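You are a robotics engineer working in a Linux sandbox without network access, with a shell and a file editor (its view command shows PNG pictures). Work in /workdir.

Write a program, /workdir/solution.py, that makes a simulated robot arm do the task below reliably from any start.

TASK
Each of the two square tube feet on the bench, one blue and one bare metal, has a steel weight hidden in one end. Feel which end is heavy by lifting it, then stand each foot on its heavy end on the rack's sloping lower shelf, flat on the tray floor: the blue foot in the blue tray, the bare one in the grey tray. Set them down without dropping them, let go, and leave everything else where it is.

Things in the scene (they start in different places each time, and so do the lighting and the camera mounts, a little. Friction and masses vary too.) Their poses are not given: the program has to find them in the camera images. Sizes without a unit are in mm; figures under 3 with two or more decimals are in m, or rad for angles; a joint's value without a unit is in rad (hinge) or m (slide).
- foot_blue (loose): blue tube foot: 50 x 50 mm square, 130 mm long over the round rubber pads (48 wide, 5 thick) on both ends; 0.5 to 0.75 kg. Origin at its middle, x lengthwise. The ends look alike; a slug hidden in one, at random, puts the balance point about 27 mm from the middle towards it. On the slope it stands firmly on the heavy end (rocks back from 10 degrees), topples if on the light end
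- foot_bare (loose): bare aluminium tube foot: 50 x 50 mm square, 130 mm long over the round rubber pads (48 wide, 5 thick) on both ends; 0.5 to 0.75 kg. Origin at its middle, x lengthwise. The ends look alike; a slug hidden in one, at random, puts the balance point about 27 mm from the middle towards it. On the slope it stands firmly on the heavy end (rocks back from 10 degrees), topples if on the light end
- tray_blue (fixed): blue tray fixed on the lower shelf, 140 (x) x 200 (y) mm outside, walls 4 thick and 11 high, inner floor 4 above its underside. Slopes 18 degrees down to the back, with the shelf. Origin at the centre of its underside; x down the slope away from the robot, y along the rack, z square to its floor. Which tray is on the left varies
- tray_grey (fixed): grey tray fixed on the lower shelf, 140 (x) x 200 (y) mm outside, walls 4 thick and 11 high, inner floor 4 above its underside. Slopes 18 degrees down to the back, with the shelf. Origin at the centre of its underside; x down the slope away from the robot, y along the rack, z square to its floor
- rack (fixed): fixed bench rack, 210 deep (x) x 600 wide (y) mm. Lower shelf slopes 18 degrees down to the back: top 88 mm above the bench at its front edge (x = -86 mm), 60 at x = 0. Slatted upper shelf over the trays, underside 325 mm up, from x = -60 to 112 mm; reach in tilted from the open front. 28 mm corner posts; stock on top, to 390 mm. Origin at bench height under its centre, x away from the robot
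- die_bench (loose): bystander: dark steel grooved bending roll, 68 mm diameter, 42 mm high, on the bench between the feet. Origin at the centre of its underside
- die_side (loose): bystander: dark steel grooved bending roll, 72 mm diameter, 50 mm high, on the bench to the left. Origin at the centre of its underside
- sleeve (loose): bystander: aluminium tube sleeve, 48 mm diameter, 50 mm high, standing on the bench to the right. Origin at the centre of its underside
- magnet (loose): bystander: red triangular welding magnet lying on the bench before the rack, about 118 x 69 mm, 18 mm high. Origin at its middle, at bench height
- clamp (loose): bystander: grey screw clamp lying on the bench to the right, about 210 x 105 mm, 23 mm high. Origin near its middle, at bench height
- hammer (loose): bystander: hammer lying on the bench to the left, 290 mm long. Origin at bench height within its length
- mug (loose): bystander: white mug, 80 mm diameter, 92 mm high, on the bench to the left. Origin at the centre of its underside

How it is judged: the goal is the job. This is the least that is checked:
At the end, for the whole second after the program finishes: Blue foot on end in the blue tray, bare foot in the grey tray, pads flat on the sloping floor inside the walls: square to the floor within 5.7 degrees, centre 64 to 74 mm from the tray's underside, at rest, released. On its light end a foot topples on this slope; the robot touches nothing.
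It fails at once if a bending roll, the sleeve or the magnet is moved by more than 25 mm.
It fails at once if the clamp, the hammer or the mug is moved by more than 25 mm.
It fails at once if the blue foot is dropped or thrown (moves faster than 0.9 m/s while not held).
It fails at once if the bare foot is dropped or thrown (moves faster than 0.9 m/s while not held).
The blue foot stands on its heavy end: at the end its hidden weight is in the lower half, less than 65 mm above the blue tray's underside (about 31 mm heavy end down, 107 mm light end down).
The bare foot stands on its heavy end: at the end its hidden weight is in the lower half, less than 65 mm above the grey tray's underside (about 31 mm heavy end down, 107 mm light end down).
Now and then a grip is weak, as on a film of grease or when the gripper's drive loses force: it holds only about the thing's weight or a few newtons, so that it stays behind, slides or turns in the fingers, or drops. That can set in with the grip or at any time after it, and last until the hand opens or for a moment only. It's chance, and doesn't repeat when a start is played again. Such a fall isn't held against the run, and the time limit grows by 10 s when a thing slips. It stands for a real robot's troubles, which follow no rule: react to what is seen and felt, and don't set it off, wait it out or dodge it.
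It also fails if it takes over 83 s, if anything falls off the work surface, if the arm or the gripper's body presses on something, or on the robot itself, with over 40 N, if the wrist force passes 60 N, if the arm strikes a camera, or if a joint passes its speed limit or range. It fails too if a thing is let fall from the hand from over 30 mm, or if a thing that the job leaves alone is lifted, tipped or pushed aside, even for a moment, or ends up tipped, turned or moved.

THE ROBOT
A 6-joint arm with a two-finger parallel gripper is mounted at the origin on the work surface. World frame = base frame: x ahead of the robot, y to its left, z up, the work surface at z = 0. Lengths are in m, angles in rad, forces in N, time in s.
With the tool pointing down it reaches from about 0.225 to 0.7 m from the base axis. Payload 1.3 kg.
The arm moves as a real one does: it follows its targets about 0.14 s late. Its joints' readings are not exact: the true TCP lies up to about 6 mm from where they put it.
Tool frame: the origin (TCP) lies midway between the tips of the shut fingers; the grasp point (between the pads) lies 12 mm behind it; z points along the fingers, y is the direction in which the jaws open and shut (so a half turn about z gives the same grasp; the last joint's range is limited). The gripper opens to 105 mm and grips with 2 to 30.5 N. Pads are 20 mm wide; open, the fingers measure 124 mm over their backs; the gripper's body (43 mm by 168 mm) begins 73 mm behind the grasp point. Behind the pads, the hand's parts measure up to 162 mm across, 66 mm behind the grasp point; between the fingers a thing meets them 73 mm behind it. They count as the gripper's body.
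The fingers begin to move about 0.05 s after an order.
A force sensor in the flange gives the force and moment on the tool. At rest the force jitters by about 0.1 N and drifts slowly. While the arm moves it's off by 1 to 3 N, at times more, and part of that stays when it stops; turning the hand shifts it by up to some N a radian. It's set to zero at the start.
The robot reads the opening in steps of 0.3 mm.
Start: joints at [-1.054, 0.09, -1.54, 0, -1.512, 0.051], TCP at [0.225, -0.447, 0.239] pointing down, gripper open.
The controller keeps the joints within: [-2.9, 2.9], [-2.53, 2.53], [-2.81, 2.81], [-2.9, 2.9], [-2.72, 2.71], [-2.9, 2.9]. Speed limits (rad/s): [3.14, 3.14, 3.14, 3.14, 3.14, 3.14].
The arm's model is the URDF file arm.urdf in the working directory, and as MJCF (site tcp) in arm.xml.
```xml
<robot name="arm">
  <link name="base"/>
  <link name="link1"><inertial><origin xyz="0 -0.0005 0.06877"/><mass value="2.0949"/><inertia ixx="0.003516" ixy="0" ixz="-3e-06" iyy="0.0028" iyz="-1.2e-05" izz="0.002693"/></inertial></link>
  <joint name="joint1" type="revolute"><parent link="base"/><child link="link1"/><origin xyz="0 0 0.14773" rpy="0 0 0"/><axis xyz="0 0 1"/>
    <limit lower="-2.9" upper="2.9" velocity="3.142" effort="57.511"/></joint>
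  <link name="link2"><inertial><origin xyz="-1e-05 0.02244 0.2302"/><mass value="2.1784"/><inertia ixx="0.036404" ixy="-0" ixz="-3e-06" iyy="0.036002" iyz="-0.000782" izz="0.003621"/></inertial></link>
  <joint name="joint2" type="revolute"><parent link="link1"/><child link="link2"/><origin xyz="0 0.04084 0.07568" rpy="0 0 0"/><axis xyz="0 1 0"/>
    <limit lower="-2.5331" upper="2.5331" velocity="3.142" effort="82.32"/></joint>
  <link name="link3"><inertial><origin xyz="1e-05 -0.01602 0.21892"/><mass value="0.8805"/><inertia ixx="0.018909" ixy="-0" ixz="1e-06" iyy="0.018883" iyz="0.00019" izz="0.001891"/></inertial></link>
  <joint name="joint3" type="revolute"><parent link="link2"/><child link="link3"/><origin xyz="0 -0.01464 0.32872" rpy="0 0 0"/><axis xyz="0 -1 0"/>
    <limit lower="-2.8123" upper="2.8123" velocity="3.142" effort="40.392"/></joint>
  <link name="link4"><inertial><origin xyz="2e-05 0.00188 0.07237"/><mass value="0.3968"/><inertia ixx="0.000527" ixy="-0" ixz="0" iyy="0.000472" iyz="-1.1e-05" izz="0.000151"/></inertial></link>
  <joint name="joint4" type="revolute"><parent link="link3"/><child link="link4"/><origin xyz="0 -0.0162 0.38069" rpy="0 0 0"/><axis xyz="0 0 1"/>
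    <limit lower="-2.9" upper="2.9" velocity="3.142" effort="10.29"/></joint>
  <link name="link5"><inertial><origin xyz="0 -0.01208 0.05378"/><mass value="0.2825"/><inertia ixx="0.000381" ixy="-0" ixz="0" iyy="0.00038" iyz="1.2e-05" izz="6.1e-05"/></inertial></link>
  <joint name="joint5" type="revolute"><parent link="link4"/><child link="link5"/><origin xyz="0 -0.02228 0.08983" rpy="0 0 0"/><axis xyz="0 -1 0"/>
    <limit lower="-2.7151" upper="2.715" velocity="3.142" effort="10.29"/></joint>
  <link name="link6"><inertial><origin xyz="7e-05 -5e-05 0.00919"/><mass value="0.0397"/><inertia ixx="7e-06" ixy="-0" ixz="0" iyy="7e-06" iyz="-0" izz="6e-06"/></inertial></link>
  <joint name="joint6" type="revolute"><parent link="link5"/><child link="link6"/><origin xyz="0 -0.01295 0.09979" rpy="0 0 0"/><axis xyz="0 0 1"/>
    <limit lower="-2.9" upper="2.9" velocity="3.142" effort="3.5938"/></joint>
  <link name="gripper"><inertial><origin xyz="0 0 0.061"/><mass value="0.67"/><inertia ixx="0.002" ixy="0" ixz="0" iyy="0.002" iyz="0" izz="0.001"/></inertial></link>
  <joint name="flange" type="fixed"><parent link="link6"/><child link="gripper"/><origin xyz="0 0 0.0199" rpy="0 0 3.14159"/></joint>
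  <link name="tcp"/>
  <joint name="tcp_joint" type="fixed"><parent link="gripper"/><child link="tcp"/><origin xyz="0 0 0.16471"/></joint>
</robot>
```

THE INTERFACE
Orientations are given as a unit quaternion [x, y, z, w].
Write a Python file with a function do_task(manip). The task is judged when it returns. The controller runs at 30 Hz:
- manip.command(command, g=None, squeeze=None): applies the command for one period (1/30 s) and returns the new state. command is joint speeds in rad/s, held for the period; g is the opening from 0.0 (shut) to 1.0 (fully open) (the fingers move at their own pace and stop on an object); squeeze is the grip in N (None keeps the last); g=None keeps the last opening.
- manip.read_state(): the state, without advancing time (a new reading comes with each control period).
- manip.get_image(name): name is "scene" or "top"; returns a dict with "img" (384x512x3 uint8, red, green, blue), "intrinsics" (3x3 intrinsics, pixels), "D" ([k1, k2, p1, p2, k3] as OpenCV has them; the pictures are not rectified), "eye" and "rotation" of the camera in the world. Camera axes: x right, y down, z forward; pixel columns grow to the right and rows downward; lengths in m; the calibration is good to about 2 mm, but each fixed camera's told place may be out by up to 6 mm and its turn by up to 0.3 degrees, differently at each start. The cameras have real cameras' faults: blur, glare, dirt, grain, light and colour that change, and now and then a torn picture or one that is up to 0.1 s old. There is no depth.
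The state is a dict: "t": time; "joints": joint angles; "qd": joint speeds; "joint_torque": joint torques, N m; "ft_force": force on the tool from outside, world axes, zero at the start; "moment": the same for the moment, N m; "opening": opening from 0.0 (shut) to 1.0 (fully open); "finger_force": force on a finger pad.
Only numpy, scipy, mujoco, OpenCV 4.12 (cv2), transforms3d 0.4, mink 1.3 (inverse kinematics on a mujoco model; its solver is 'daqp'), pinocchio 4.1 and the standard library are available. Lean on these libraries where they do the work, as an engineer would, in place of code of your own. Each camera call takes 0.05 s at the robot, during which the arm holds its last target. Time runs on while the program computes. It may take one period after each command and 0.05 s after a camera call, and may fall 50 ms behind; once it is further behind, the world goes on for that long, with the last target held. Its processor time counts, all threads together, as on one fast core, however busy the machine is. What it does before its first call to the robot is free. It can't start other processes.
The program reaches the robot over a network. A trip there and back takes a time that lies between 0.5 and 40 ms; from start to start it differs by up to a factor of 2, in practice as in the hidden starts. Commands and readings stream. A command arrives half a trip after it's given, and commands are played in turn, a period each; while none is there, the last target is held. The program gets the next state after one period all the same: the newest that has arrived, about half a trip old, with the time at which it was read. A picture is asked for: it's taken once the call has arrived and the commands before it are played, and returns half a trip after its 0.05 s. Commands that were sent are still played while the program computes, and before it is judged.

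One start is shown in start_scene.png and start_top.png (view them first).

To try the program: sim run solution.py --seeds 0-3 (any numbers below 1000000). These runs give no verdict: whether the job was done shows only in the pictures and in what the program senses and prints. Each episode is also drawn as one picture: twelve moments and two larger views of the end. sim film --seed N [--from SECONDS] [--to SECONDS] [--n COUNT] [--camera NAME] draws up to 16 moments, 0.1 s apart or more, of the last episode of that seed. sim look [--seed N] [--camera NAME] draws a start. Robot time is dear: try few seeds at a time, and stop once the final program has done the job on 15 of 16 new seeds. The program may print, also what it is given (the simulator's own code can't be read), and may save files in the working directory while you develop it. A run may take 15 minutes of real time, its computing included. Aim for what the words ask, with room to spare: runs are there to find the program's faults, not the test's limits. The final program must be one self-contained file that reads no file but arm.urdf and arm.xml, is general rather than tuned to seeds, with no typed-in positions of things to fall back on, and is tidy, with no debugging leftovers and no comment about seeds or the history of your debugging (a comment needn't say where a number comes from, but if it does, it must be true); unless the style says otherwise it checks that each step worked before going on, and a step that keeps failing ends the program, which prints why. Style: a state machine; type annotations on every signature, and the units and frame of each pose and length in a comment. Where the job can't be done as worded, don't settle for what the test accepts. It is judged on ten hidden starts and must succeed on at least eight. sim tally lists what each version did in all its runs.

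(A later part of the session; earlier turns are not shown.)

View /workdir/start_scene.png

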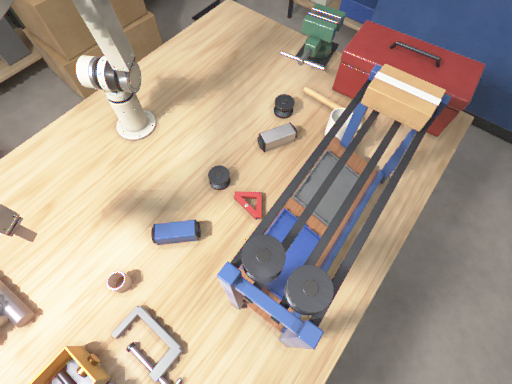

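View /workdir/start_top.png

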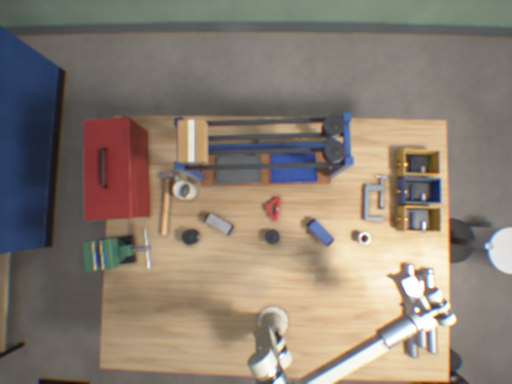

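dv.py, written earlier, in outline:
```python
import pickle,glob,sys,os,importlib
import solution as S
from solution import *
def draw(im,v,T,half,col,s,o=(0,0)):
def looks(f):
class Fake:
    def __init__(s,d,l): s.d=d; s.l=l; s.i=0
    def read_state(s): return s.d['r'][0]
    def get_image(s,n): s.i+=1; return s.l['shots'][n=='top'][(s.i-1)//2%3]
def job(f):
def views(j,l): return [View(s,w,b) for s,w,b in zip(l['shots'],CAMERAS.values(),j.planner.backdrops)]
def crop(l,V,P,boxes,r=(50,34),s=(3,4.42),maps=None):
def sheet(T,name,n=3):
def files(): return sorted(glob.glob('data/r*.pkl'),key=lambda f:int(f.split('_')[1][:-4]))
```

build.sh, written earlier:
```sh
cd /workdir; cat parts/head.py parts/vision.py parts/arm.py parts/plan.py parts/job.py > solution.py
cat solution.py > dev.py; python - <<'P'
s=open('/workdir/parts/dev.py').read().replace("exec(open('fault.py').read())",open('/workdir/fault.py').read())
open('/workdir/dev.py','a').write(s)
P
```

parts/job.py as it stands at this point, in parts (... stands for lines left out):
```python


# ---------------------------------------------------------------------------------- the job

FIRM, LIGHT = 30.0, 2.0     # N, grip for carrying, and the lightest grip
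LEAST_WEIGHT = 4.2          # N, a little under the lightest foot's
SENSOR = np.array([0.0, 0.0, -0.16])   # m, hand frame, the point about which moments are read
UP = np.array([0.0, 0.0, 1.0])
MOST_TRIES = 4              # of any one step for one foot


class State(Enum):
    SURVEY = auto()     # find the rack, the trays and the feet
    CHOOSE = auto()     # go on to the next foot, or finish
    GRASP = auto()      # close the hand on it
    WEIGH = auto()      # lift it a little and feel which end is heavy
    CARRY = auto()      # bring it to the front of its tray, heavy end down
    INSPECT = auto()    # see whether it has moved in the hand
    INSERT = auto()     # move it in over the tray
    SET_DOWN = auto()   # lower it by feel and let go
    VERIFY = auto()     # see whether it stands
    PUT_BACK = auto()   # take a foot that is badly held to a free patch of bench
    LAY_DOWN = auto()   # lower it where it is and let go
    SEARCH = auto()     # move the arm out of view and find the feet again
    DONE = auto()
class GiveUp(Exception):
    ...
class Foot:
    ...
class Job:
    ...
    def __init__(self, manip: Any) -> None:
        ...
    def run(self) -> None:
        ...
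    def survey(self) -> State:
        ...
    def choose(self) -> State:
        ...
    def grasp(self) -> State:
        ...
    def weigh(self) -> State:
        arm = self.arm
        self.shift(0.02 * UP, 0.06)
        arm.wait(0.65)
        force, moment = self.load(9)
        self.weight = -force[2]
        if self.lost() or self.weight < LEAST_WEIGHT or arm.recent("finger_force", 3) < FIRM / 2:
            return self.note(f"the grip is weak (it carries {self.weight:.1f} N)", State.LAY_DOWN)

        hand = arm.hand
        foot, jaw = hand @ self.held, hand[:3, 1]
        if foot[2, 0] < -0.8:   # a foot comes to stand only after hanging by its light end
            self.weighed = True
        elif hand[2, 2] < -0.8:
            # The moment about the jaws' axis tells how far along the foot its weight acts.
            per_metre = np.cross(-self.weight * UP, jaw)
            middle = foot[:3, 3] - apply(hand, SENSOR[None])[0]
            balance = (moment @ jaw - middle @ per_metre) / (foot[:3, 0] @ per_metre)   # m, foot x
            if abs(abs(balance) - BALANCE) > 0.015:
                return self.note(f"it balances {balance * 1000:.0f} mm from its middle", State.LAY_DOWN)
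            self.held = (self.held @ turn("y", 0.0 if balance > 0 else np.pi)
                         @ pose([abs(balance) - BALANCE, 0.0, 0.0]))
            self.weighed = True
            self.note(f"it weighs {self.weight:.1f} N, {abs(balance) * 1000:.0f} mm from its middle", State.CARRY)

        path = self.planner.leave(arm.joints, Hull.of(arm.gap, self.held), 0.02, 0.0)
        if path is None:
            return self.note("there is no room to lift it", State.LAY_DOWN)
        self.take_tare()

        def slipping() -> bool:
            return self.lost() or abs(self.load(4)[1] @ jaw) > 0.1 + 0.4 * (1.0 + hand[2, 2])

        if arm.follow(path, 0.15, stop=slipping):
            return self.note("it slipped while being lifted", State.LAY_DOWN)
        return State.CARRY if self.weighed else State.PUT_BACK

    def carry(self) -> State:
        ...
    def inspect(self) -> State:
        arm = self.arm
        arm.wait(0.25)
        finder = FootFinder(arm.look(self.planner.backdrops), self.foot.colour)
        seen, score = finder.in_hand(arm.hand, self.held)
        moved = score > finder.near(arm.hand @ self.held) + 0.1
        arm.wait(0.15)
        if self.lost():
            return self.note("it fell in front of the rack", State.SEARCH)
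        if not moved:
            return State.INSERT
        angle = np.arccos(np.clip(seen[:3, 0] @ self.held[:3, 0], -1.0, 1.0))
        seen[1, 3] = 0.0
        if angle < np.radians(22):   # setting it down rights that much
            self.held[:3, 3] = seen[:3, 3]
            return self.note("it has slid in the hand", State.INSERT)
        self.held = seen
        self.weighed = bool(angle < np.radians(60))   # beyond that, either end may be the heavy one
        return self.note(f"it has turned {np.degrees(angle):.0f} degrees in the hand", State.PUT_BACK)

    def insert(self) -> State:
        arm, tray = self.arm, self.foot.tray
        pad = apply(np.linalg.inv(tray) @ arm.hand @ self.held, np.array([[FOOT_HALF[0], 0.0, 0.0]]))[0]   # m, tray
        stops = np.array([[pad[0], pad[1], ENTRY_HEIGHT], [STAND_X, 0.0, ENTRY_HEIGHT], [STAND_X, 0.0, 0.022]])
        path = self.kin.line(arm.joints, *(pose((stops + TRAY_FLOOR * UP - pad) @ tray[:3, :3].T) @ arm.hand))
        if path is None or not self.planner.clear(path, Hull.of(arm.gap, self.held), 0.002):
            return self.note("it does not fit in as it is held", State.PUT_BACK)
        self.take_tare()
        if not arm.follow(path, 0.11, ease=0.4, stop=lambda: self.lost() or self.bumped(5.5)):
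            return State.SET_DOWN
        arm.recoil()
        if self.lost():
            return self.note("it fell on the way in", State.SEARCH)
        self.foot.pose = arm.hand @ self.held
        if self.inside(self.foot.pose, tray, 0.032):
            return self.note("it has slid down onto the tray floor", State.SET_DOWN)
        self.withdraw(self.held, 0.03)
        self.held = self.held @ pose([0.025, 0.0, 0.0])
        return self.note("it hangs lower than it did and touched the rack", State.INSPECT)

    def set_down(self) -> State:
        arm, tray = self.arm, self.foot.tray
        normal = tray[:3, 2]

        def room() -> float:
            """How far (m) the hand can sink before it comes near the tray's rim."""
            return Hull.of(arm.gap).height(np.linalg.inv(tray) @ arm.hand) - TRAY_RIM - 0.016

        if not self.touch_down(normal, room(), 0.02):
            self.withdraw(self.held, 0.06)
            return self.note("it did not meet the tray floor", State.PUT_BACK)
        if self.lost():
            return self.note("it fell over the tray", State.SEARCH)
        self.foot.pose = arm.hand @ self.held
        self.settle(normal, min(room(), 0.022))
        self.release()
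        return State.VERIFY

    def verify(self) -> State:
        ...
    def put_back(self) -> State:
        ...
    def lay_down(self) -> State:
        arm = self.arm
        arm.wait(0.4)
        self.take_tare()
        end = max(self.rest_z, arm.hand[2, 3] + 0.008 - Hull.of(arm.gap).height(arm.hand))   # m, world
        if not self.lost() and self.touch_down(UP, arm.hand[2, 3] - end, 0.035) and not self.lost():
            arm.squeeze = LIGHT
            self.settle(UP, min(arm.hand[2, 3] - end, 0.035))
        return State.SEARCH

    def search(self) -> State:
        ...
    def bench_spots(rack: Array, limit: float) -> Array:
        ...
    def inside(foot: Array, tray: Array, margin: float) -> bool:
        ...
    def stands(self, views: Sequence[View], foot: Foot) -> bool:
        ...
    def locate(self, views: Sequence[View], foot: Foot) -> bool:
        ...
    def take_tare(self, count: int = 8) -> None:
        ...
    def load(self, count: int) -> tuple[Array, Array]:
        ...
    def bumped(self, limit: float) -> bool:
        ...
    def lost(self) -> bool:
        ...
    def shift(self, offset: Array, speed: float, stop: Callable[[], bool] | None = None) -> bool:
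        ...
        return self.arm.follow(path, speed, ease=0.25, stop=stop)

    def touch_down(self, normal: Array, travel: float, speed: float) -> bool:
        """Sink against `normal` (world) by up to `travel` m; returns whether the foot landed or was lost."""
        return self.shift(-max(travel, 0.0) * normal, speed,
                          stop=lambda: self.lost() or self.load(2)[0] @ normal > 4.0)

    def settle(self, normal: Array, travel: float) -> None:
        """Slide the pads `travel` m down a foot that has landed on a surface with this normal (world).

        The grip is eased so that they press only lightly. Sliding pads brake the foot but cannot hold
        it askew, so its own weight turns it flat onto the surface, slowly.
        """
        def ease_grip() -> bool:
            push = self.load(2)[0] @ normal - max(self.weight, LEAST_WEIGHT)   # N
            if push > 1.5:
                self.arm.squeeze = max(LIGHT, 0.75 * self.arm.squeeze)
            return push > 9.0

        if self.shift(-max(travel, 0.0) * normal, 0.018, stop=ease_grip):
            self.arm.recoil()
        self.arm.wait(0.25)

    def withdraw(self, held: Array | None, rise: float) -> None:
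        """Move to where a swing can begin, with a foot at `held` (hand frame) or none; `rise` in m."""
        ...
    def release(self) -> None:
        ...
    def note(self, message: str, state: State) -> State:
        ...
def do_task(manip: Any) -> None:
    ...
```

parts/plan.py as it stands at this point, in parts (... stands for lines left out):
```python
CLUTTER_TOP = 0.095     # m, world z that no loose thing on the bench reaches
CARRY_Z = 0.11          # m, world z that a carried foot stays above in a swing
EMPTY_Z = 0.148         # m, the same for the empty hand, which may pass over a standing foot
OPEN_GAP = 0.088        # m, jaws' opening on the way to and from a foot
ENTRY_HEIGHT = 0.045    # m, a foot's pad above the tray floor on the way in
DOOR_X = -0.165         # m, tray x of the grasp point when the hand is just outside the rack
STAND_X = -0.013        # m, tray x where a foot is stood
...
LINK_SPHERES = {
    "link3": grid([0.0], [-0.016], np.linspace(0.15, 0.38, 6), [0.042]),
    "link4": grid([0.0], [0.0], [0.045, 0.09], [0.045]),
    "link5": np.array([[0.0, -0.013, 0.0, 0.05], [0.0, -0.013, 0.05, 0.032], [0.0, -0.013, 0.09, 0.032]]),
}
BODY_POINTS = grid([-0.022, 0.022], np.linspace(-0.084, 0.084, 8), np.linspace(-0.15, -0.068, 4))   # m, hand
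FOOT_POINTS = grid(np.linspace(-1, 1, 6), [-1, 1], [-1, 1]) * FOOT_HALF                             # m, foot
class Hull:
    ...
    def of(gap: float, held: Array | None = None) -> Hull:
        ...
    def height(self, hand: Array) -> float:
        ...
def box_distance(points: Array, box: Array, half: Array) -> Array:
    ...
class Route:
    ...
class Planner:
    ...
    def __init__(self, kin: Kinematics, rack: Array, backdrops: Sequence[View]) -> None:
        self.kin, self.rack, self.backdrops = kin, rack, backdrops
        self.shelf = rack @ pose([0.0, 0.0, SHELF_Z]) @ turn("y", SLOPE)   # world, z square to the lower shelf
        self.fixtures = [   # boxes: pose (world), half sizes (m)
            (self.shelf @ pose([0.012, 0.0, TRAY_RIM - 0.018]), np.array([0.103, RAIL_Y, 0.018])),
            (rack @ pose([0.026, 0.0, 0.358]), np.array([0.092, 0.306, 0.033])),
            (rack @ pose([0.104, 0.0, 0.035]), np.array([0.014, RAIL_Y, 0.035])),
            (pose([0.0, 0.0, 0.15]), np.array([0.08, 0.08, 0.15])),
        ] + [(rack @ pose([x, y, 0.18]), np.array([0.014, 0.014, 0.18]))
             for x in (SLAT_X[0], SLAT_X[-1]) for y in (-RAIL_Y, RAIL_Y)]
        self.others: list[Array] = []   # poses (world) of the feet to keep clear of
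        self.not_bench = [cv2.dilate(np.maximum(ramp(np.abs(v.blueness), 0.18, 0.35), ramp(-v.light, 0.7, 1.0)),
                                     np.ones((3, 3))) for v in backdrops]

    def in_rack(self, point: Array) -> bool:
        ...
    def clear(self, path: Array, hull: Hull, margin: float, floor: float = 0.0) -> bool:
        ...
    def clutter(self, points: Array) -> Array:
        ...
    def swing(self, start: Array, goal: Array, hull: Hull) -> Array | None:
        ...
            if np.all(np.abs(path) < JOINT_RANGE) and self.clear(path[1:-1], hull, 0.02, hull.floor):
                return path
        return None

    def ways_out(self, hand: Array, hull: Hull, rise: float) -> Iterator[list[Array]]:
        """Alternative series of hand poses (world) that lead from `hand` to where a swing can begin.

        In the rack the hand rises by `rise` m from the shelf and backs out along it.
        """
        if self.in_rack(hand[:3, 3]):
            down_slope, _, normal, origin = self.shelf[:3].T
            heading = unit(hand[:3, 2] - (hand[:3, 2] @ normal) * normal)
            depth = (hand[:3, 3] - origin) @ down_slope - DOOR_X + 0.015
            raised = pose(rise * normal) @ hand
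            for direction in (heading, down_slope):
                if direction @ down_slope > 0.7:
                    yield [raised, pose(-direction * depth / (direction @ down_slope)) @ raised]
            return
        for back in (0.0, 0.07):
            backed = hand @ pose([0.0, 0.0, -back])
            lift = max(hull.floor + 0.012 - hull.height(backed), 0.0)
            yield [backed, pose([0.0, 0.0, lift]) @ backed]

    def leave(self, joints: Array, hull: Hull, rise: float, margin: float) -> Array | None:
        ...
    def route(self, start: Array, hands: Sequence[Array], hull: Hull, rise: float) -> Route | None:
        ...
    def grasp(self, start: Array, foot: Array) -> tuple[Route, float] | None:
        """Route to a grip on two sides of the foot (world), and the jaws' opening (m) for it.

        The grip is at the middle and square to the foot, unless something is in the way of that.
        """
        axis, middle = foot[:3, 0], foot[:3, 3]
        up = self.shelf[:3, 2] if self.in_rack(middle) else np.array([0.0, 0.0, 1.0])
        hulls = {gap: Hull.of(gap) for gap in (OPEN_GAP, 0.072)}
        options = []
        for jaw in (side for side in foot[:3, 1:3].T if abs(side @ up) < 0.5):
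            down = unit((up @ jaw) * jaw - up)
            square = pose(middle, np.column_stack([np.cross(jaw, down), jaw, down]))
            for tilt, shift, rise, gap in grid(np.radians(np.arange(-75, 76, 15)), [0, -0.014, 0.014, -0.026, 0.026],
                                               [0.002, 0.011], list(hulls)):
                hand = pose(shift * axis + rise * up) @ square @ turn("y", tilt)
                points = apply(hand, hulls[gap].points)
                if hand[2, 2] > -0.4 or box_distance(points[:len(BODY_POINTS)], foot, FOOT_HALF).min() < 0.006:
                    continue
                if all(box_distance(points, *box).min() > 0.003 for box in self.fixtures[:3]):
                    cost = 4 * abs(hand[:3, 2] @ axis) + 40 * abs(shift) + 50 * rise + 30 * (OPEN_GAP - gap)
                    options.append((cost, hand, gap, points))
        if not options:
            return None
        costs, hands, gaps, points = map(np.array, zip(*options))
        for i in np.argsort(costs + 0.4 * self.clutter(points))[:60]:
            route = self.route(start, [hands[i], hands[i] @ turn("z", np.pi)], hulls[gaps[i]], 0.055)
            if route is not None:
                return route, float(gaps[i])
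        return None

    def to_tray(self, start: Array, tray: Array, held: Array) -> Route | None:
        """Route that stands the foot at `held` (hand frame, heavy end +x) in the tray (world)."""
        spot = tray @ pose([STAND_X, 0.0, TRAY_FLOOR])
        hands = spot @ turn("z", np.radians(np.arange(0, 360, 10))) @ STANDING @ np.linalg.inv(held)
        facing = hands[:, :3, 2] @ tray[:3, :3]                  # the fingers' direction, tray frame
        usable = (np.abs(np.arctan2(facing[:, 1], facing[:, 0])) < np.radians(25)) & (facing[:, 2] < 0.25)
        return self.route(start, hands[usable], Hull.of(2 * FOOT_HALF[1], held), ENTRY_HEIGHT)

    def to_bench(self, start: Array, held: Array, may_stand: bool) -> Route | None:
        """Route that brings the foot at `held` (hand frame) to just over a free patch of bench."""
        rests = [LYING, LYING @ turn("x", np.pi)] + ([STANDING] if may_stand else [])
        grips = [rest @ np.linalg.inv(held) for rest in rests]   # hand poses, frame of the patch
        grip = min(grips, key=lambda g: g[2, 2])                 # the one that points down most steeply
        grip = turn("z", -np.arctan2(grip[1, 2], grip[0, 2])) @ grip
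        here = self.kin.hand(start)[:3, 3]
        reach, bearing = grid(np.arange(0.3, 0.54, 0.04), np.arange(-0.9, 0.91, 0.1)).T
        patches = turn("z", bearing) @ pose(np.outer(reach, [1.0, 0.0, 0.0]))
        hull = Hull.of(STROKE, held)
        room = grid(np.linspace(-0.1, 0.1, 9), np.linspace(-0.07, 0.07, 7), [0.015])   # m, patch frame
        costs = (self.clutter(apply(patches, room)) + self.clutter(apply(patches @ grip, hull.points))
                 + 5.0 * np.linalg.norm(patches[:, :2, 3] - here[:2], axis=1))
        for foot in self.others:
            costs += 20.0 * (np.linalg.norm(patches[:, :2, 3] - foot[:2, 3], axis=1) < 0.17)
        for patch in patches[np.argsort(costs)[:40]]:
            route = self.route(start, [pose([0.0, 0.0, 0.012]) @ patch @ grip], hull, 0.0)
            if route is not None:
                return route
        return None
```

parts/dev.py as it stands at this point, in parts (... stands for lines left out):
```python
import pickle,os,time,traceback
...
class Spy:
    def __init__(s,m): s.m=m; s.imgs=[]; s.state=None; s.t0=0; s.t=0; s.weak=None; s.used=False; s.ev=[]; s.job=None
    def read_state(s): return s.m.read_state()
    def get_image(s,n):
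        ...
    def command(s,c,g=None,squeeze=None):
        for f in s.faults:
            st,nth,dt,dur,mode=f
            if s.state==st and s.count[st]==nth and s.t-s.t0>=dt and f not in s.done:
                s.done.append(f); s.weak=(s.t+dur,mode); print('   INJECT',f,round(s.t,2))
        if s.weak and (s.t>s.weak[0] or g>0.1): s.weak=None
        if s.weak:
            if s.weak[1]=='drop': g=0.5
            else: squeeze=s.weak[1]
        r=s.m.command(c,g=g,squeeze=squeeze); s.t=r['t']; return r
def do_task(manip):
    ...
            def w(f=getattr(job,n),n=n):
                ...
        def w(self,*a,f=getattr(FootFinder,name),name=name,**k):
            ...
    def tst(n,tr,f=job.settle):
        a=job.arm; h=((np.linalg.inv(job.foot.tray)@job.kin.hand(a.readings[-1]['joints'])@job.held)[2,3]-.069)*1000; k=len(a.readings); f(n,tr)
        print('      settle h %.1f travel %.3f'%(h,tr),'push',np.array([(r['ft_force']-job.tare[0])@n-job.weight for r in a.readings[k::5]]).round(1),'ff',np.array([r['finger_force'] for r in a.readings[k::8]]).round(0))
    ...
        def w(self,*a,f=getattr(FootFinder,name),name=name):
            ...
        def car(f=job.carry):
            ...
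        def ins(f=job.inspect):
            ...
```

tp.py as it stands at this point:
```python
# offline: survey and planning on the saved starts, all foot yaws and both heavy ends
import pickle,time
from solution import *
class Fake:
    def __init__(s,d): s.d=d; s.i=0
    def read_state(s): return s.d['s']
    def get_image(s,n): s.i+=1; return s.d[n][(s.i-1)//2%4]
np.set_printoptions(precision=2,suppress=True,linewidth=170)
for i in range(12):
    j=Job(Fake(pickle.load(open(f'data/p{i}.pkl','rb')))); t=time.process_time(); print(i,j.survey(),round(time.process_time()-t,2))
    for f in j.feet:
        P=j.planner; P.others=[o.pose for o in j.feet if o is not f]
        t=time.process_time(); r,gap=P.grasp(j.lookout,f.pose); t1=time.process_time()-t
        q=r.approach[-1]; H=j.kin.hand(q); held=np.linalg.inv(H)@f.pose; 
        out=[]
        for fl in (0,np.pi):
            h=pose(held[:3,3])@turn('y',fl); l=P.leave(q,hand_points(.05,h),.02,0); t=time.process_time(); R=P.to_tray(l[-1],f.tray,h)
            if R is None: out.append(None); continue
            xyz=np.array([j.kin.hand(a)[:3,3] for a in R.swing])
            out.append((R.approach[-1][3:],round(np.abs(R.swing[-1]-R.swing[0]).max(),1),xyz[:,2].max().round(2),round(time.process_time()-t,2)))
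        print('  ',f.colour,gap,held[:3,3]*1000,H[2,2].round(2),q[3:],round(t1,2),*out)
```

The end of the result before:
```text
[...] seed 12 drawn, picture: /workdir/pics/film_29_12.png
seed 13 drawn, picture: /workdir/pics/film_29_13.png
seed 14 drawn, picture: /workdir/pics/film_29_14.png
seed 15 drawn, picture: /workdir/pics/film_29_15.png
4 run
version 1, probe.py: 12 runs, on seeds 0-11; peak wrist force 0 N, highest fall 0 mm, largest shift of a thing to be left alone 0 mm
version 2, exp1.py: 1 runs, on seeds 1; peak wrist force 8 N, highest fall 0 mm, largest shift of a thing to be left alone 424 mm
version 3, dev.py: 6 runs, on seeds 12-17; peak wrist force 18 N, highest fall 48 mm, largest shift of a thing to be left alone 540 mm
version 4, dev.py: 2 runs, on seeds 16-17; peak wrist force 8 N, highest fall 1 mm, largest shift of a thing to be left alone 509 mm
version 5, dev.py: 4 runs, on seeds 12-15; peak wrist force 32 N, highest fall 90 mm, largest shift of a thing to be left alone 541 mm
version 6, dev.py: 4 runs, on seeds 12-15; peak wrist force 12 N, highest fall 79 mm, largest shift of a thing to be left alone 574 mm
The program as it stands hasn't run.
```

```bash
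cd /workdir; cat > d5.py <<'E'
from dv import *
T=[]
for f in files()[int(sys.argv[1]):]:
    d,L=looks(f)
    a,b=[np.median([s['img'] for s in l['shots'][0]],0) for l in (L[0],L[-1])]
    b=b*np.median(a[100:300,60:200])/np.median(b[100:300,60:200])
    im=np.dstack([a.mean(2),b.mean(2),b.mean(2)]).clip(0,255).astype(np.uint8)[50:384,60:420]
    T.append(label(np.ascontiguousarray(im[...,::-1]),f[6:14]))
sheet(T[:20],'pics/a.png',5)
E
python d5.py 6
```

View /workdir/pics/a.png

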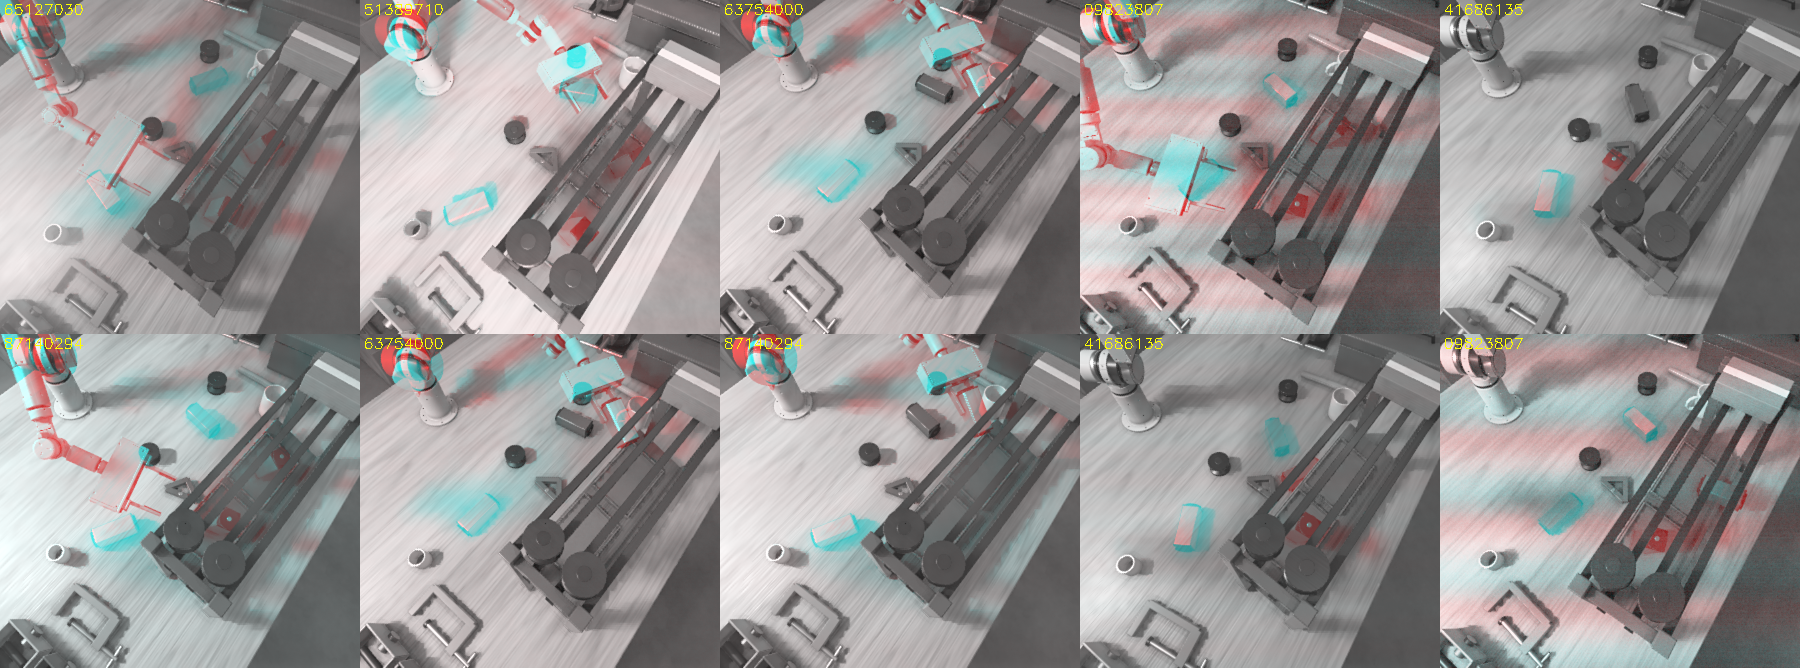

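```bash
cd /workdir; python - <<'E'
def rep(a,b):
    global s
    assert s.count(a)==1,(a,s.count(a))
    s=s.replace(a,b)
s=open('parts/job.py').read()
a=s.index('        angle = np.arccos(np.clip(seen'); b=s.index('    def insert(')
s=s[:a]+'''
        # The ends look alike, but gravity turns the heavy one away from the palm, not towards it.
        heavy = self.held[:3, 0]
        angle = np.arctan2(seen[:3, 0] @ unit(ALONG_FINGERS - heavy[2] * heavy), seen[:3, 0] @ heavy)
        if not np.radians(-35) < angle < np.radians(145):
            seen, angle = seen @ turn("y", np.pi), angle - np.copysign(np.pi, angle)
        seen[1, 3] = 0.0
        if abs(angle) < np.radians(22):   # setting it down rights that much
            self.held[:3, 3] = seen[:3, 3]
            return self.note("it has slid in the hand", State.INSERT)
        self.held = seen
        return self.note(f"it has turned {np.degrees(angle):.0f} degrees in the hand", State.PUT_BACK)

'''+s[b:]
rep("UP = np.array([0.0, 0.0, 1.0])\n","UP = np.array([0.0, 0.0, 1.0])              # world\nALONG_FINGERS = np.array([0.0, 0.0, 1.0])   # hand frame\n")
rep("TRAY_RIM - 0.016","TRAY_RIM - 0.013")
rep('''        self.settle(normal, min(room(), 0.022))
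''','''        # A foot that has slipped hangs plumb and must tip down the slope, so the pads drift that way too.
        downhill = unit(np.cross(arm.hand[:3, 1], normal))
        downhill *= np.sign(downhill @ tray[:3, 0])
        self.settle(normal, np.clip(room(), 0.0, 0.045) * (0.15 * downhill - normal))
''')
rep("self.settle(UP, min(arm.hand[2, 3] - end, 0.035))","self.settle(UP, -np.clip(arm.hand[2, 3] - end, 0.0, 0.035) * UP)")
rep('''travel: float) -> None:
        """Slide the pads `travel` m down a foot''','''slide: Array) -> None:
        """Slide the pads by `slide` (m, world) down a foot''')
rep("self.shift(-max(travel, 0.0) * normal, 0.018, stop=ease_grip)","self.shift(slide, 0.018, stop=ease_grip)")
rep("+ TRAY_FLOOR * UP - pad)","+ [0.0, 0.0, TRAY_FLOOR] - pad)")
open('parts/job.py','w').write(s)
s=open('parts/plan.py').read()
rep("(rack @ pose([0.104, 0.0, 0.035]), np.array([0.014, RAIL_Y, 0.035]))","(rack @ pose([0.104, 0.0, 0.03]), np.array([0.012, RAIL_Y, 0.03]))")
open('parts/plan.py','w').write(s)
s=open('parts/dev.py').read()
rep("else: squeeze=s.weak[1]","else: squeeze=min(squeeze,s.weak[1])")
rep("travel %.3f'%(h,tr)","travel %.3f'%(h,np.linalg.norm(tr))")
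open('parts/dev.py','w').write(s)
E
sh build.sh
cat > d6.py <<'E'
from dv import *
import time
f=[f for f in files() if '09823807' in f][-1]; j,d,L=job(f); P=j.planner; K=j.kin; P.others=[]
tray=j.feet[0].tray; print(P.rack[:3,3],tray[:3,3])
def tryfoot(F,name):
    t=time.process_time(); r=P.grasp(j.lookout,F)
    if r is None: print(name,'NO GRASP',round(time.process_time()-t,2)); return
    q=r[0].approach[-1]; H=K.hand(q); held=np.linalg.inv(H)@F; ax=unit(held[:3,0]*[1,0,1]); held=pose(held[:3,3])@turn('y',np.arctan2(-ax[2],ax[0]))
    l=K.line(q,pose([0,0,.02])@H); l=None if l is None else P.leave(l[-1],Hull.of(.05,held),.02,0.)
    if l is None: print(name,'NO LEAVE'); return
    a=P.to_tray(l[-1],tray,held); b=P.to_bench(l[-1],held,False)
    print(name,'pitch',round(np.degrees(np.arcsin(-H[2,2]))),held[:3,3],r[1],'tray',a is not None,'bench',b and K.hand(b.approach[-1])[:3,3],round(time.process_time()-t,2))
for p,a in (([0.794,0.123,0.082],(.15,-.19)),([0.789,0.119,0.085],(.18,0)),([.8,-.08,.07],(-.15,-.28)),([.8,-.03,.081],(.24,-.2))):
    tryfoot(pose(p)@turn('z',a[0])@turn('y',a[1]),'rail')
for yaw in (0,.4,.8): tryfoot(tray@pose([0,0,.004])@turn('z',yaw)@LYING,'tray lie %.1f'%yaw)
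for yaw in (0,.7): tryfoot(j.feet[1].tray@pose([0,0,.004])@turn('z',yaw)@STANDING,'wrong tray %.1f'%yaw)
for x,y in ((.3,.1),(.36,-.15),(.44,.24),(.44,-.22),(.55,.15),(.57,-.15)):
    for yaw in (0,.5,1.): tryfoot(pose([x,y,0])@turn('z',yaw)@STANDING,'stand %.2f %.2f %.1f'%(x,y,yaw))
for x in (.53,.56,.58,.6):
    for yaw in (0,.5,1.,1.5): tryfoot(pose([x,.15,0])@turn('z',yaw)@LYING,'lie %.2f %.1f'%(x,yaw))
r=P.grasp(j.lookout,j.feet[0].pose)[0]; q=P.leave(r.approach[-1],Hull.of(.05,np.eye(4)),.02,0)[-1]; q=P.to_tray(q,tray,np.eye(4)).swing[-1]
for a in (-30,25,45,70,90,110,135):
    held=turn('y',-np.radians(a))@pose([.02,0,0]); t=time.process_time(); b=P.to_bench(q,held,True); print('turned',a,b and K.hand(b.approach[-1])[:3,2:].T.ravel(),round(time.process_time()-t,2))
E
OPENBLAS_NUM_THREADS=1 python d6.py
```

```text
[ 0.71  -0.005  0.   ] [0.692 0.108 0.064]
rail NO GRASP 0.92
rail NO GRASP 0.88
rail NO GRASP 0.86
rail NO GRASP 1.21
tray lie 0.0 NO GRASP 0.77
tray lie 0.4 NO GRASP 0.83
tray lie 0.8 NO GRASP 0.96
wrong tray 0.0 pitch 33 [-0.002 -0.     0.001] 0.088 tray True bench None 0.23
wrong tray 0.7 pitch 26 [-0.012 -0.    -0.003] 0.088 tray True bench [ 0.527 -0.163  0.037] 0.42
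stand 0.30 0.10 0.0 pitch 30 [0.002 0.    0.001] 0.088 tray True bench [0.385 0.163 0.037] 0.24
stand 0.30 0.10 0.5 pitch 30 [0.002 0.    0.001] 0.088 tray True bench [0.385 0.163 0.037] 0.29
stand 0.30 0.10 1.0 pitch 30 [-0.002  0.     0.001] 0.088 tray True bench None 0.31
stand 0.36 -0.15 0.0 pitch 30 [0.002 0.    0.001] 0.088 tray True bench [ 0.348 -0.147  0.037] 0.24
stand 0.36 -0.15 0.5 pitch 30 [ 0.002 -0.     0.001] 0.088 tray True bench [ 0.348 -0.147  0.037] 0.37
stand 0.36 -0.15 1.0 pitch 30 [0.002 0.    0.001] 0.088 tray True bench [ 0.348 -0.147  0.037] 0.3
stand 0.44 0.24 0.0 pitch 30 [0.002 0.    0.001] 0.088 tray True bench [0.437 0.239 0.037] 0.33
stand 0.44 0.24 0.5 pitch 30 [0.002 0.    0.001] 0.088 tray True bench [0.437 0.239 0.037] 0.26
stand 0.44 0.24 1.0 pitch 30 [0.002 0.    0.001] 0.088 tray True bench [0.437 0.239 0.037] 0.22
stand 0.44 -0.22 0.0 pitch 30 [0.002 0.    0.001] 0.088 tray True bench [ 0.437 -0.239  0.037] 0.2
stand 0.44 -0.22 0.5 pitch 30 [0.002 0.    0.001] 0.088 tray True bench [ 0.437 -0.239  0.037] 0.24
stand 0.44 -0.22 1.0 pitch 30 [0.002 0.    0.001] 0.088 tray True bench [ 0.437 -0.239  0.037] 0.22
stand 0.55 0.15 0.0 pitch 30 [ 0.002 -0.     0.001] 0.088 tray True bench [0.514 0.159 0.037] 0.18
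stand 0.55 0.15 0.5 pitch 30 [0.002 0.    0.001] 0.088 tray True bench [0.514 0.159 0.037] 0.19
stand 0.55 0.15 1.0 pitch 30 [0.002 0.    0.001] 0.088 tray True bench [0.514 0.159 0.037] 0.19
stand 0.57 -0.15 0.0 pitch 30 [-0.002 -0.     0.001] 0.088 tray True bench None 0.24
stand 0.57 -0.15 0.5 pitch 30 [0.002 0.    0.001] 0.088 tray True bench [ 0.514 -0.159  0.037] 0.2
stand 0.57 -0.15 1.0 pitch 30 [ 0.002 -0.     0.001] 0.088 tray True bench [ 0.514 -0.159  0.037] 0.19
lie 0.53 0.0 pitch 90 [0.    0.    0.002] 0.088 tray True bench [0.516 0.16  0.039] 0.15
/workdir/d6.py:12: RuntimeWarning: invalid value encountered in arcsin
  print(name,'pitch',round(np.degrees(np.arcsin(-H[2,2]))),held[:3,3],r[1],'tray',a is not None,'bench',b and K.hand(b.approach[-1])[:3,3],round(time.process_time()-t,2))
Traceback (most recent call last):
  File "/workdir/d6.py", line 20, in <module>
    for yaw in (0,.5,1.,1.5): tryfoot(pose([x,.15,0])@turn('z',yaw)@LYING,'lie %.2f %.1f'%(x,yaw))
                              ~~~~~~~^^^^^^^^^^^^^^^^^^^^^^^^^^^^^^^^^^^^^^^^^^^^^^^^^^^^^^^^^^^^^
  File "/workdir/d6.py", line 12, in tryfoot
    print(name,'pitch',round(np.degrees(np.arcsin(-H[2,2]))),held[:3,3],r[1],'tray',a is not None,'bench',b and K.hand(b.approach[-1])[:3,3],round(time.process_time()-t,2))
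                       ~~~~~^^^^^^^^^^^^^^^^^^^^^^^^^^^^^^^^
ValueError: cannot convert float NaN to integer
```

```bash
cd /workdir; python - <<'E'
def rep(a,b):
    global s
    assert s.count(a)==1,(a,s.count(a))
    s=s.replace(a,b)
s=open('parts/plan.py').read()
rep('''            raised = pose(rise * normal) @ hand
            for direction in (heading, down_slope):
                if direction @ down_slope > 0.7:
''','''            for direction, height in ((heading, rise), (down_slope, rise + 0.03)):
                raised = pose(height * normal) @ hand
                if direction @ down_slope > 0.7:
''')
rep("hulls[gaps[i]], 0.055)","hulls[gaps[i]], 0.025)")
a=s.index('        hulls = {gap'); b=s.index('    def to_tray')
s=s[:a]+'''        tilt, shift, rise = grid(np.radians(np.arange(-80, 81, 10)), [0, -0.014, 0.014, -0.026, 0.026],
                                 [0.002, 0.011]).T   # rad about the jaws' axis; m along the foot; m up
        options = []
        for jaw in (side for side in foot[:3, 1:3].T if abs(side @ up) < 0.5):
            down = unit((up @ jaw) * jaw - up)
            square = pose(middle, np.column_stack([np.cross(jaw, down), jaw, down]))
            hands = pose(np.outer(shift, axis) + np.outer(rise, up)) @ square @ turn("y", tilt)
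            wrists = apply(hands, grid([0.0], [0.0], [-0.2, -0.27]))
            usable = ((hands[:, 2, 2] < -0.4) & (box_distance(wrists, *self.fixtures[1]).min(axis=1) > 0.085)
                      & (box_distance(apply(hands, BODY_POINTS), foot, FOOT_HALF).min(axis=1) > 0.006))
            for gap in (OPEN_GAP, 0.072):
                points = apply(hands, Hull.of(gap).points)
                free = np.all([box_distance(points, *box).min(axis=1) > 0.003 for box in self.fixtures], axis=0)
                costs = (4 * np.abs(hands[:, :3, 2] @ axis) + 40 * np.abs(shift) + 50 * rise
                         + 30 * (OPEN_GAP - gap) + 0.4 * self.clutter(points))
                options += [(costs[i], hands[i], gap) for i in np.flatnonzero(usable & free)]
        for _, hand, gap in sorted(options, key=lambda option: option[0])[:60]:
            route = self.route(start, [hand, hand @ turn("z", np.pi)], Hull.of(gap), 0.025)
            if route is not None:
                return route, gap
        return None

'''+s[b:]
rep("[pose([0.0, 0.0, 0.012]) @ patch @ grip], hull","pose([0.0, 0.0, 0.012]) @ patch @ turn(\"z\", [0.0, -0.4, 0.4]) @ grip, hull")
rep("[:40]","[:25]")
open('parts/plan.py','w').write(s)
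E
sh build.sh; sed -i 's/np.arcsin(-H\[2,2\])/np.arcsin(min(1,-H[2,2]))/' d6.py; OPENBLAS_NUM_THREADS=1 python d6.py
```

```text
[ 0.71  -0.005  0.   ] [0.692 0.108 0.064]
rail pitch 38 [-0.002 -0.     0.001] 0.088 tray False bench [0.517 0.16  0.039] 0.18
rail pitch 38 [-0.01  -0.     0.004] 0.088 tray False bench [0.519 0.161 0.047] 0.52
rail pitch 38 [-0.01   0.001  0.004] 0.088 tray False bench [ 0.521 -0.163  0.046] 0.15
rail pitch 38 [-0.002 -0.     0.001] 0.088 tray False bench [ 0.517 -0.16   0.039] 0.22
tray lie 0.0 NO LEAVE
tray lie 0.4 pitch 36 [-0.002 -0.     0.001] 0.088 tray False bench [0.497 0.21  0.039] 0.41
tray lie 0.8 pitch 32 [ 0.007 -0.     0.025] 0.088 tray False bench [0.479 0.192 0.039] 1.04
wrong tray 0.0 pitch 28 [-0.002 -0.     0.   ] 0.088 tray True bench [ 0.514 -0.158  0.037] 0.23
wrong tray 0.7 NO GRASP 0.65
stand 0.30 0.10 0.0 pitch 30 [0.002 0.    0.001] 0.088 tray True bench [0.349 0.147 0.037] 0.3
stand 0.30 0.10 0.5 pitch 30 [0.002 0.    0.001] 0.088 tray True bench [0.349 0.147 0.037] 0.28
stand 0.30 0.10 1.0 pitch 30 [-0.002  0.     0.001] 0.088 tray True bench [0.349 0.147 0.037] 0.29
stand 0.36 -0.15 0.0 pitch 30 [0.002 0.    0.001] 0.088 tray True bench [ 0.348 -0.147  0.037] 0.26
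stand 0.36 -0.15 0.5 pitch 30 [ 0.002 -0.     0.001] 0.088 tray True bench [ 0.348 -0.148  0.037] 0.26
stand 0.36 -0.15 1.0 pitch 30 [0.002 0.    0.001] 0.088 tray True bench [ 0.348 -0.147  0.037] 0.24
stand 0.44 0.24 0.0 pitch 30 [0.002 0.    0.001] 0.088 tray True bench [0.438 0.238 0.037] 0.25
stand 0.44 0.24 0.5 pitch 30 [0.002 0.    0.001] 0.088 tray True bench [0.437 0.239 0.037] 0.24
stand 0.44 0.24 1.0 pitch 30 [0.002 0.    0.001] 0.088 tray True bench [0.437 0.239 0.037] 0.27
stand 0.44 -0.22 0.0 pitch 30 [0.002 0.    0.001] 0.088 tray True bench [ 0.437 -0.239  0.037] 0.23
stand 0.44 -0.22 0.5 pitch 30 [0.002 0.    0.001] 0.088 tray True bench [ 0.437 -0.239  0.037] 0.31
stand 0.44 -0.22 1.0 pitch 30 [0.002 0.    0.001] 0.088 tray True bench [ 0.437 -0.239  0.037] 0.24
stand 0.55 0.15 0.0 pitch 30 [ 0.002 -0.     0.001] 0.088 tray True bench [0.514 0.159 0.037] 0.24
stand 0.55 0.15 0.5 pitch 30 [0.002 0.    0.001] 0.088 tray True bench [0.514 0.159 0.037] 0.23
stand 0.55 0.15 1.0 pitch 30 [0.002 0.    0.001] 0.088 tray True bench [0.514 0.159 0.037] 0.25
stand 0.57 -0.15 0.0 pitch 30 [-0.002 -0.     0.001] 0.088 tray True bench [ 0.514 -0.158  0.037] 0.25
stand 0.57 -0.15 0.5 pitch 30 [0.002 0.    0.001] 0.088 tray True bench [ 0.514 -0.159  0.037] 0.24
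stand 0.57 -0.15 1.0 pitch 30 [ 0.002 -0.     0.001] 0.088 tray True bench [ 0.514 -0.159  0.037] 0.23
lie 0.53 0.0 pitch 90 [0.    0.    0.002] 0.088 tray True bench [0.516 0.16  0.039] 0.14
lie 0.53 0.5 pitch 90 [0.    0.    0.002] 0.088 tray True bench [0.516 0.16  0.039] 0.13
lie 0.53 1.0 pitch 90 [0.    0.    0.002] 0.088 tray True bench [0.516 0.16  0.039] 0.14
lie 0.53 1.5 pitch 90 [0.    0.    0.011] 0.088 tray True bench [0.516 0.16  0.048] 0.14
lie 0.56 0.0 NO LEAVE
lie 0.56 0.5 NO LEAVE
lie 0.56 1.0 NO LEAVE
lie 0.56 1.5 NO GRASP 0.08
lie 0.58 0.0 NO LEAVE
lie 0.58 0.5 NO LEAVE
lie 0.58 1.0 NO LEAVE
lie 0.58 1.5 NO GRASP 0.05
lie 0.60 0.0 NO LEAVE
lie 0.60 0.5 NO LEAVE
lie 0.60 1.0 NO GRASP 0.05
lie 0.60 1.5 NO GRASP 0.05
turned -30 [ 0.382  0.322 -0.866  0.531  0.172  0.037] 0.04
turned 25 [ 0.421 -0.042 -0.906  0.496  0.162  0.037] 0.05
turned 45 [ 0.704 -0.071 -0.707  0.496  0.162  0.037] 0.06
turned 70 [ 0.262  0.22  -0.94   0.516  0.16   0.097] 0.02
turned 90 [ 0.    -0.    -1.     0.516  0.16   0.097] 0.03
turned 110 [ 0.34  -0.034 -0.94   0.516  0.16   0.097] 0.02
turned 135 [ 0.676  0.209 -0.707  0.516  0.16   0.097] 0.04
```

```bash
cd /workdir; python - <<'E'
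def rep(a,b):
    global s
    assert s.count(a)==1,(a,s.count(a))
    s=s.replace(a,b)
s=open('parts/plan.py').read()
rep('''        for back in (0.0, 0.07):
            backed = hand @ pose([0.0, 0.0, -back])
''','''        for back in (np.zeros(3), -0.07 * hand[:3, 2], -0.03 * self.rack[:3, 0], -0.06 * self.rack[:3, 0]):
            backed = pose(back) @ hand
''')
rep("In the rack the hand rises by `rise` m from the shelf and backs out along it.","In the rack the hand rises by `rise` m from the shelf and backs out along it. On the bench it\n        goes straight up, or first back along its fingers or away from the rack.")
rep("[0.002, 0.011]).T","[0.002, 0.011, 0.018]).T")
rep("np.arange(0.3, 0.54, 0.04)","np.arange(0.32, 0.5, 0.04)")
open('parts/plan.py','w').write(s)
s=open('parts/job.py').read()
rep("Hull.of(arm.gap, self.held), 0.02, 0.0)","Hull.of(arm.gap, self.held), 0.006, 0.0)")
open('parts/job.py','w').write(s)
E
sh build.sh; sed -i 's/held),.02,0.)/held),.006,0.)/' d6.py; OPENBLAS_NUM_THREADS=1 python d6.py | grep -v ^stand;  OPENBLAS_NUM_THREADS=1 python - <<'E'
s=open('/workdir/tp.py').read().replace("hand_points(.05,h)","Hull.of(.05,h)")
exec(s)
E
```

```text
[ 0.71  -0.005  0.   ] [0.692 0.108 0.064]
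rail pitch 38 [-0.002 -0.     0.001] 0.088 tray False bench [0.443 0.187 0.039] 0.2
rail pitch 38 [-0.01  -0.     0.004] 0.088 tray False bench [0.445 0.189 0.047] 0.62
rail NO LEAVE
rail pitch 38 [-0.002 -0.     0.001] 0.088 tray False bench [ 0.46  -0.142  0.039] 0.24
tray lie 0.0 NO LEAVE
tray lie 0.4 pitch 36 [-0.002 -0.     0.001] 0.088 tray False bench [0.442 0.187 0.039] 0.51
tray lie 0.8 pitch 32 [ 0.007 -0.     0.025] 0.088 tray False bench [0.424 0.168 0.039] 1.64
wrong tray 0.0 pitch 28 [-0.002 -0.     0.   ] 0.088 tray True bench [ 0.457 -0.141  0.037] 0.29
wrong tray 0.7 NO GRASP 1.12
lie 0.53 0.0 pitch 90 [0.    0.    0.002] 0.088 tray True bench [0.442 0.187 0.039] 0.18
lie 0.53 0.5 pitch 90 [0.    0.    0.002] 0.088 tray True bench [0.442 0.187 0.039] 0.16
lie 0.53 1.0 pitch 90 [0.    0.    0.002] 0.088 tray True bench [0.442 0.187 0.039] 0.16
lie 0.53 1.5 pitch 90 [0.    0.    0.011] 0.088 tray True bench [0.442 0.187 0.048] 0.17
lie 0.56 0.0 pitch 90 [0.014 0.    0.002] 0.088 tray True bench [0.428 0.187 0.039] 0.19
lie 0.56 0.5 pitch 90 [0.014 0.    0.002] 0.088 tray True bench [0.432 0.177 0.039] 0.17
lie 0.56 1.0 pitch 80 [-0.     0.     0.002] 0.088 tray True bench [0.442 0.187 0.039] 0.22
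lie 0.56 1.5 pitch 70 [-0.006  0.     0.017] 0.072 tray True bench [0.442 0.187 0.055] 0.2
lie 0.58 0.0 pitch 80 [-0.     0.     0.002] 0.088 tray True bench [0.442 0.187 0.039] 0.21
lie 0.58 0.5 NO LEAVE
lie 0.58 1.0 pitch 70 [0.024 0.    0.011] 0.088 tray True bench [0.424 0.168 0.039] 0.24
lie 0.58 1.5 NO GRASP 0.07
lie 0.60 0.0 NO LEAVE
lie 0.60 0.5 NO LEAVE
lie 0.60 1.0 NO GRASP 0.06
lie 0.60 1.5 NO GRASP 0.07
turned -30 [ 0.348  0.359 -0.866  0.456  0.201  0.037] 0.04
turned 25 [ 0.423  0.    -0.906  0.422  0.187  0.037] 0.04
turned 45 [ 0.707  0.    -0.707  0.422  0.187  0.037] 0.04
turned 70 [ 0.238  0.245 -0.94   0.442  0.187  0.097] 0.02
turned 90 [-0.     0.    -1.     0.442  0.187  0.097] 0.03
turned 110 [ 0.342  0.    -0.94   0.442  0.187  0.097] 0.04
turned 135 [ 0.651  0.275 -0.707  0.442  0.187  0.097] 0.04
0 State.CHOOSE 0.48
   blue 0.088 [-0. -0.  2.] -1.0 [ 0.   -1.03  1.47] 0.07 (array([ 1.83, -0.76,  1.05]), np.float64(1.5), np.float64(0.23), 0.06) (array([-0.28,  0.46,  0.21]), np.float64(1.6), np.float64(0.24), 0.07)
   bare 0.088 [0. 0. 2.] -1.0 [ 0.   -1.04 -0.62] 0.07 (array([-1.9 , -0.83, -0.91]), np.float64(1.6), np.float64(0.24), 0.07) (array([ 0.23,  0.42, -0.13]), np.float64(1.5), np.float64(0.24), 0.07)
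1 State.CHOOSE 0.5
   blue 0.088 [ 0. -0.  2.] -1.0 [ 0.   -1.04  0.72] 0.07 (array([ 1.82, -0.78,  1.05]), np.float64(1.5), np.float64(0.23), 0.06) (array([-0.31,  0.47,  0.24]), np.float64(1.6), np.float64(0.25), 0.07)
   bare 0.088 [ 0. -0.  2.] -1.0 [-0.   -1.04  0.55] 0.07 (array([-1.92, -0.83, -0.9 ]), np.float64(1.7), np.float64(0.22), 0.06) (array([-1.92, -0.83,  2.24]), np.float64(1.6), np.float64(0.24), 0.07)
2 State.CHOOSE 0.44
   blue 0.088 [ 0. -0.  2.] -1.0 [ 0.   -1.03  0.97] 0.07 (array([ 1.7 , -0.87,  1.12]), np.float64(1.5), np.float64(0.23), 0.06) (array([-0.04,  0.43, -0.03]), np.float64(1.5), np.float64(0.23), 0.06)
   bare 0.088 [ 0. -0.  2.] -1.0 [-0.   -1.04  0.55] 0.07 (array([-2.08, -0.75, -0.81]), np.float64(1.7), np.float64(0.22), 0.06) (array([-2.08, -0.75,  2.33]), np.float64(1.7), np.float64(0.25), 0.07)
3 State.CHOOSE 0.42
   blue 0.088 [ 0. -0.  2.] -1.0 [-0.   -1.05  0.8 ] 0.07 (array([ 1.86, -0.75,  1.04]), np.float64(1.6), np.float64(0.23), 0.06) (array([-0.22,  0.45,  0.17]), np.float64(1.6), np.float64(0.24), 0.07)
   bare 0.088 [ 0. -0.  2.] -1.0 [-0.   -1.05  1.38] 0.08 (array([0.85, 0.48, 2.47]), np.float64(1.8), np.float64(0.24), 0.14) (array([-1.89, -0.84,  2.22]), np.float64(1.6), np.float64(0.24), 0.11)
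4 State.CHOOSE 0.71
   blue 0.088 [0. 0. 2.] -1.0 [ 0.   -1.04 -1.31] 0.09 (array([-0.5 ,  0.5 , -2.77]), np.float64(1.7), np.float64(0.22), 0.06) (array([ 1.75, -0.82, -2.04]), np.float64(1.5), np.float64(0.23), 0.07)
   bare 0.088 [0. 0. 2.] -1.0 [ 0.   -1.04 -1.08] 0.07 (array([-2.  , -0.78, -0.86]), np.float64(1.7), np.float64(0.25), 0.06) (array([0.01, 0.43, 0.05]), np.float64(1.5), np.float64(0.23), 0.07)
5 State.CHOOSE 0.52
   blue 0.088 [ 0. -0.  2.] -1.0 [ 0.   -1.03  0.58] 0.07 (array([ 1.91, -0.72,  1.01]), np.float64(1.6), np.float64(0.23), 0.07) (array([-0.1 ,  0.44,  0.07]), np.float64(1.5), np.float64(0.23), 0.08)
   bare 0.088 [ 0. -0.  2.] -1.0 [ 0.   -1.04  1.4 ] 0.09 (array([0.97, 0.51, 2.38]), np.float64(1.8), np.float64(0.25), 0.18) (array([-1.82, -0.88,  2.19]), np.float64(1.6), np.float64(0.24), 0.07)
6 State.CHOOSE 0.49
   blue 0.088 [ 0. -0.  2.] -1.0 [ 0.   -1.03  0.27] 0.06 (array([-1.87, -0.84, -0.93]), np.float64(1.6), np.float64(0.22), 0.06) (array([-1.87, -0.84,  2.21]), np.float64(1.7), np.float64(0.24), 0.07)
   bare 0.088 [0. 0. 2.] -1.0 [-0.   -1.06  0.24] 0.07 (array([ 1.88, -0.73,  1.03]), np.float64(1.6), np.float64(0.23), 0.07) (array([-0.17,  0.44,  0.13]), np.float64(1.6), np.float64(0.24), 0.07)
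7 State.CHOOSE 0.44
   blue 0.088 [0. 0. 2.] -1.0 [-0.   -1.06  0.24] 0.07 (array([-1.99, -0.78, -0.87]), np.float64(1.7), np.float64(0.22), 0.06) (array([-1.99, -0.78,  2.28]), np.float64(1.8), np.float64(0.22), 0.06)
   bare 0.088 [0. 0. 2.] -1.0 [ 0.   -1.02 -1.19] 0.07 (array([-0.49,  0.49, -2.78]), np.float64(1.7), np.float64(0.26), 0.06) (array([ 1.76, -0.82, -2.05]), np.float64(1.5), np.float64(0.23), 0.07)
8 State.CHOOSE 0.43
   blue 0.088 [0. 0. 2.] -1.0 [ 0.   -1.03 -1.04] 0.07 (array([-1.96, -0.79, -0.88]), np.float64(1.6), np.float64(0.24), 0.06) (array([ 0.09,  0.42, -0.01]), np.float64(1.5), np.float64(0.23), 0.06)
   bare 0.088 [ 0. -0.  2.] -1.0 [ 0.   -1.03  0.14] 0.06 (array([ 1.79, -0.79,  1.08]), np.float64(1.5), np.float64(0.23), 0.05) (array([ 1.79, -0.79, -2.06]), np.float64(2.0), np.float64(0.23), 0.07)
9 State.CHOOSE 0.43
   blue 0.088 [-0.  0.  2.] -1.0 [-0.   -1.06 -1.39] 0.06 (array([-2.1 , -0.73, -0.8 ]), np.float64(1.7), np.float64(0.25), 0.07) (array([ 0.46,  0.43, -0.36]), np.float64(1.6), np.float64(0.23), 0.07)
   bare 0.088 [ 0. -0.  2.] -1.0 [-0.   -1.04  0.93] 0.07 (array([ 1.69, -0.87,  1.14]), np.float64(1.5), np.float64(0.23), 0.06) (array([-0.08,  0.43,  0.  ]), np.float64(1.5), np.float64(0.23), 0.06)
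10 State.CHOOSE 0.45
   blue 0.088 [0. 0. 2.] -1.0 [-0.   -1.05 -0.37] 0.07 (array([ 1.8 , -0.77,  1.07]), np.float64(1.7), np.float64(0.23), 0.06) (array([ 1.8 , -0.77, -2.07]), np.float64(1.5), np.float64(0.23), 0.07)
   bare 0.088 [ 0. -0.  2.] -1.0 [-0.   -1.05  1.25] 0.07 (array([0.71, 0.45, 2.58]), np.float64(1.7), np.float64(0.23), 0.09) (array([-1.96, -0.79,  2.26]), np.float64(1.6), np.float64(0.25), 0.06)
11 State.CHOOSE 0.44
   blue 0.088 [ 0. -0.  2.] -1.0 [ 0.   -1.02 -0.62] 0.07 (array([-1.87, -0.86, -0.92]), np.float64(1.6), np.float64(0.24), 0.06) (array([ 0.33,  0.43, -0.2 ]), np.float64(1.5), np.float64(0.24), 0.07)
   bare 0.088 [ 0. -0.  2.] -1.0 [ 0.   -1.02 -0.27] 0.06 (array([ 1.86, -0.76,  1.03]), np.float64(1.6), np.float64(0.23), 0.06) (array([ 1.86, -0.76, -2.11]), np.float64(1.6), np.float64(0.23), 0.07)
```

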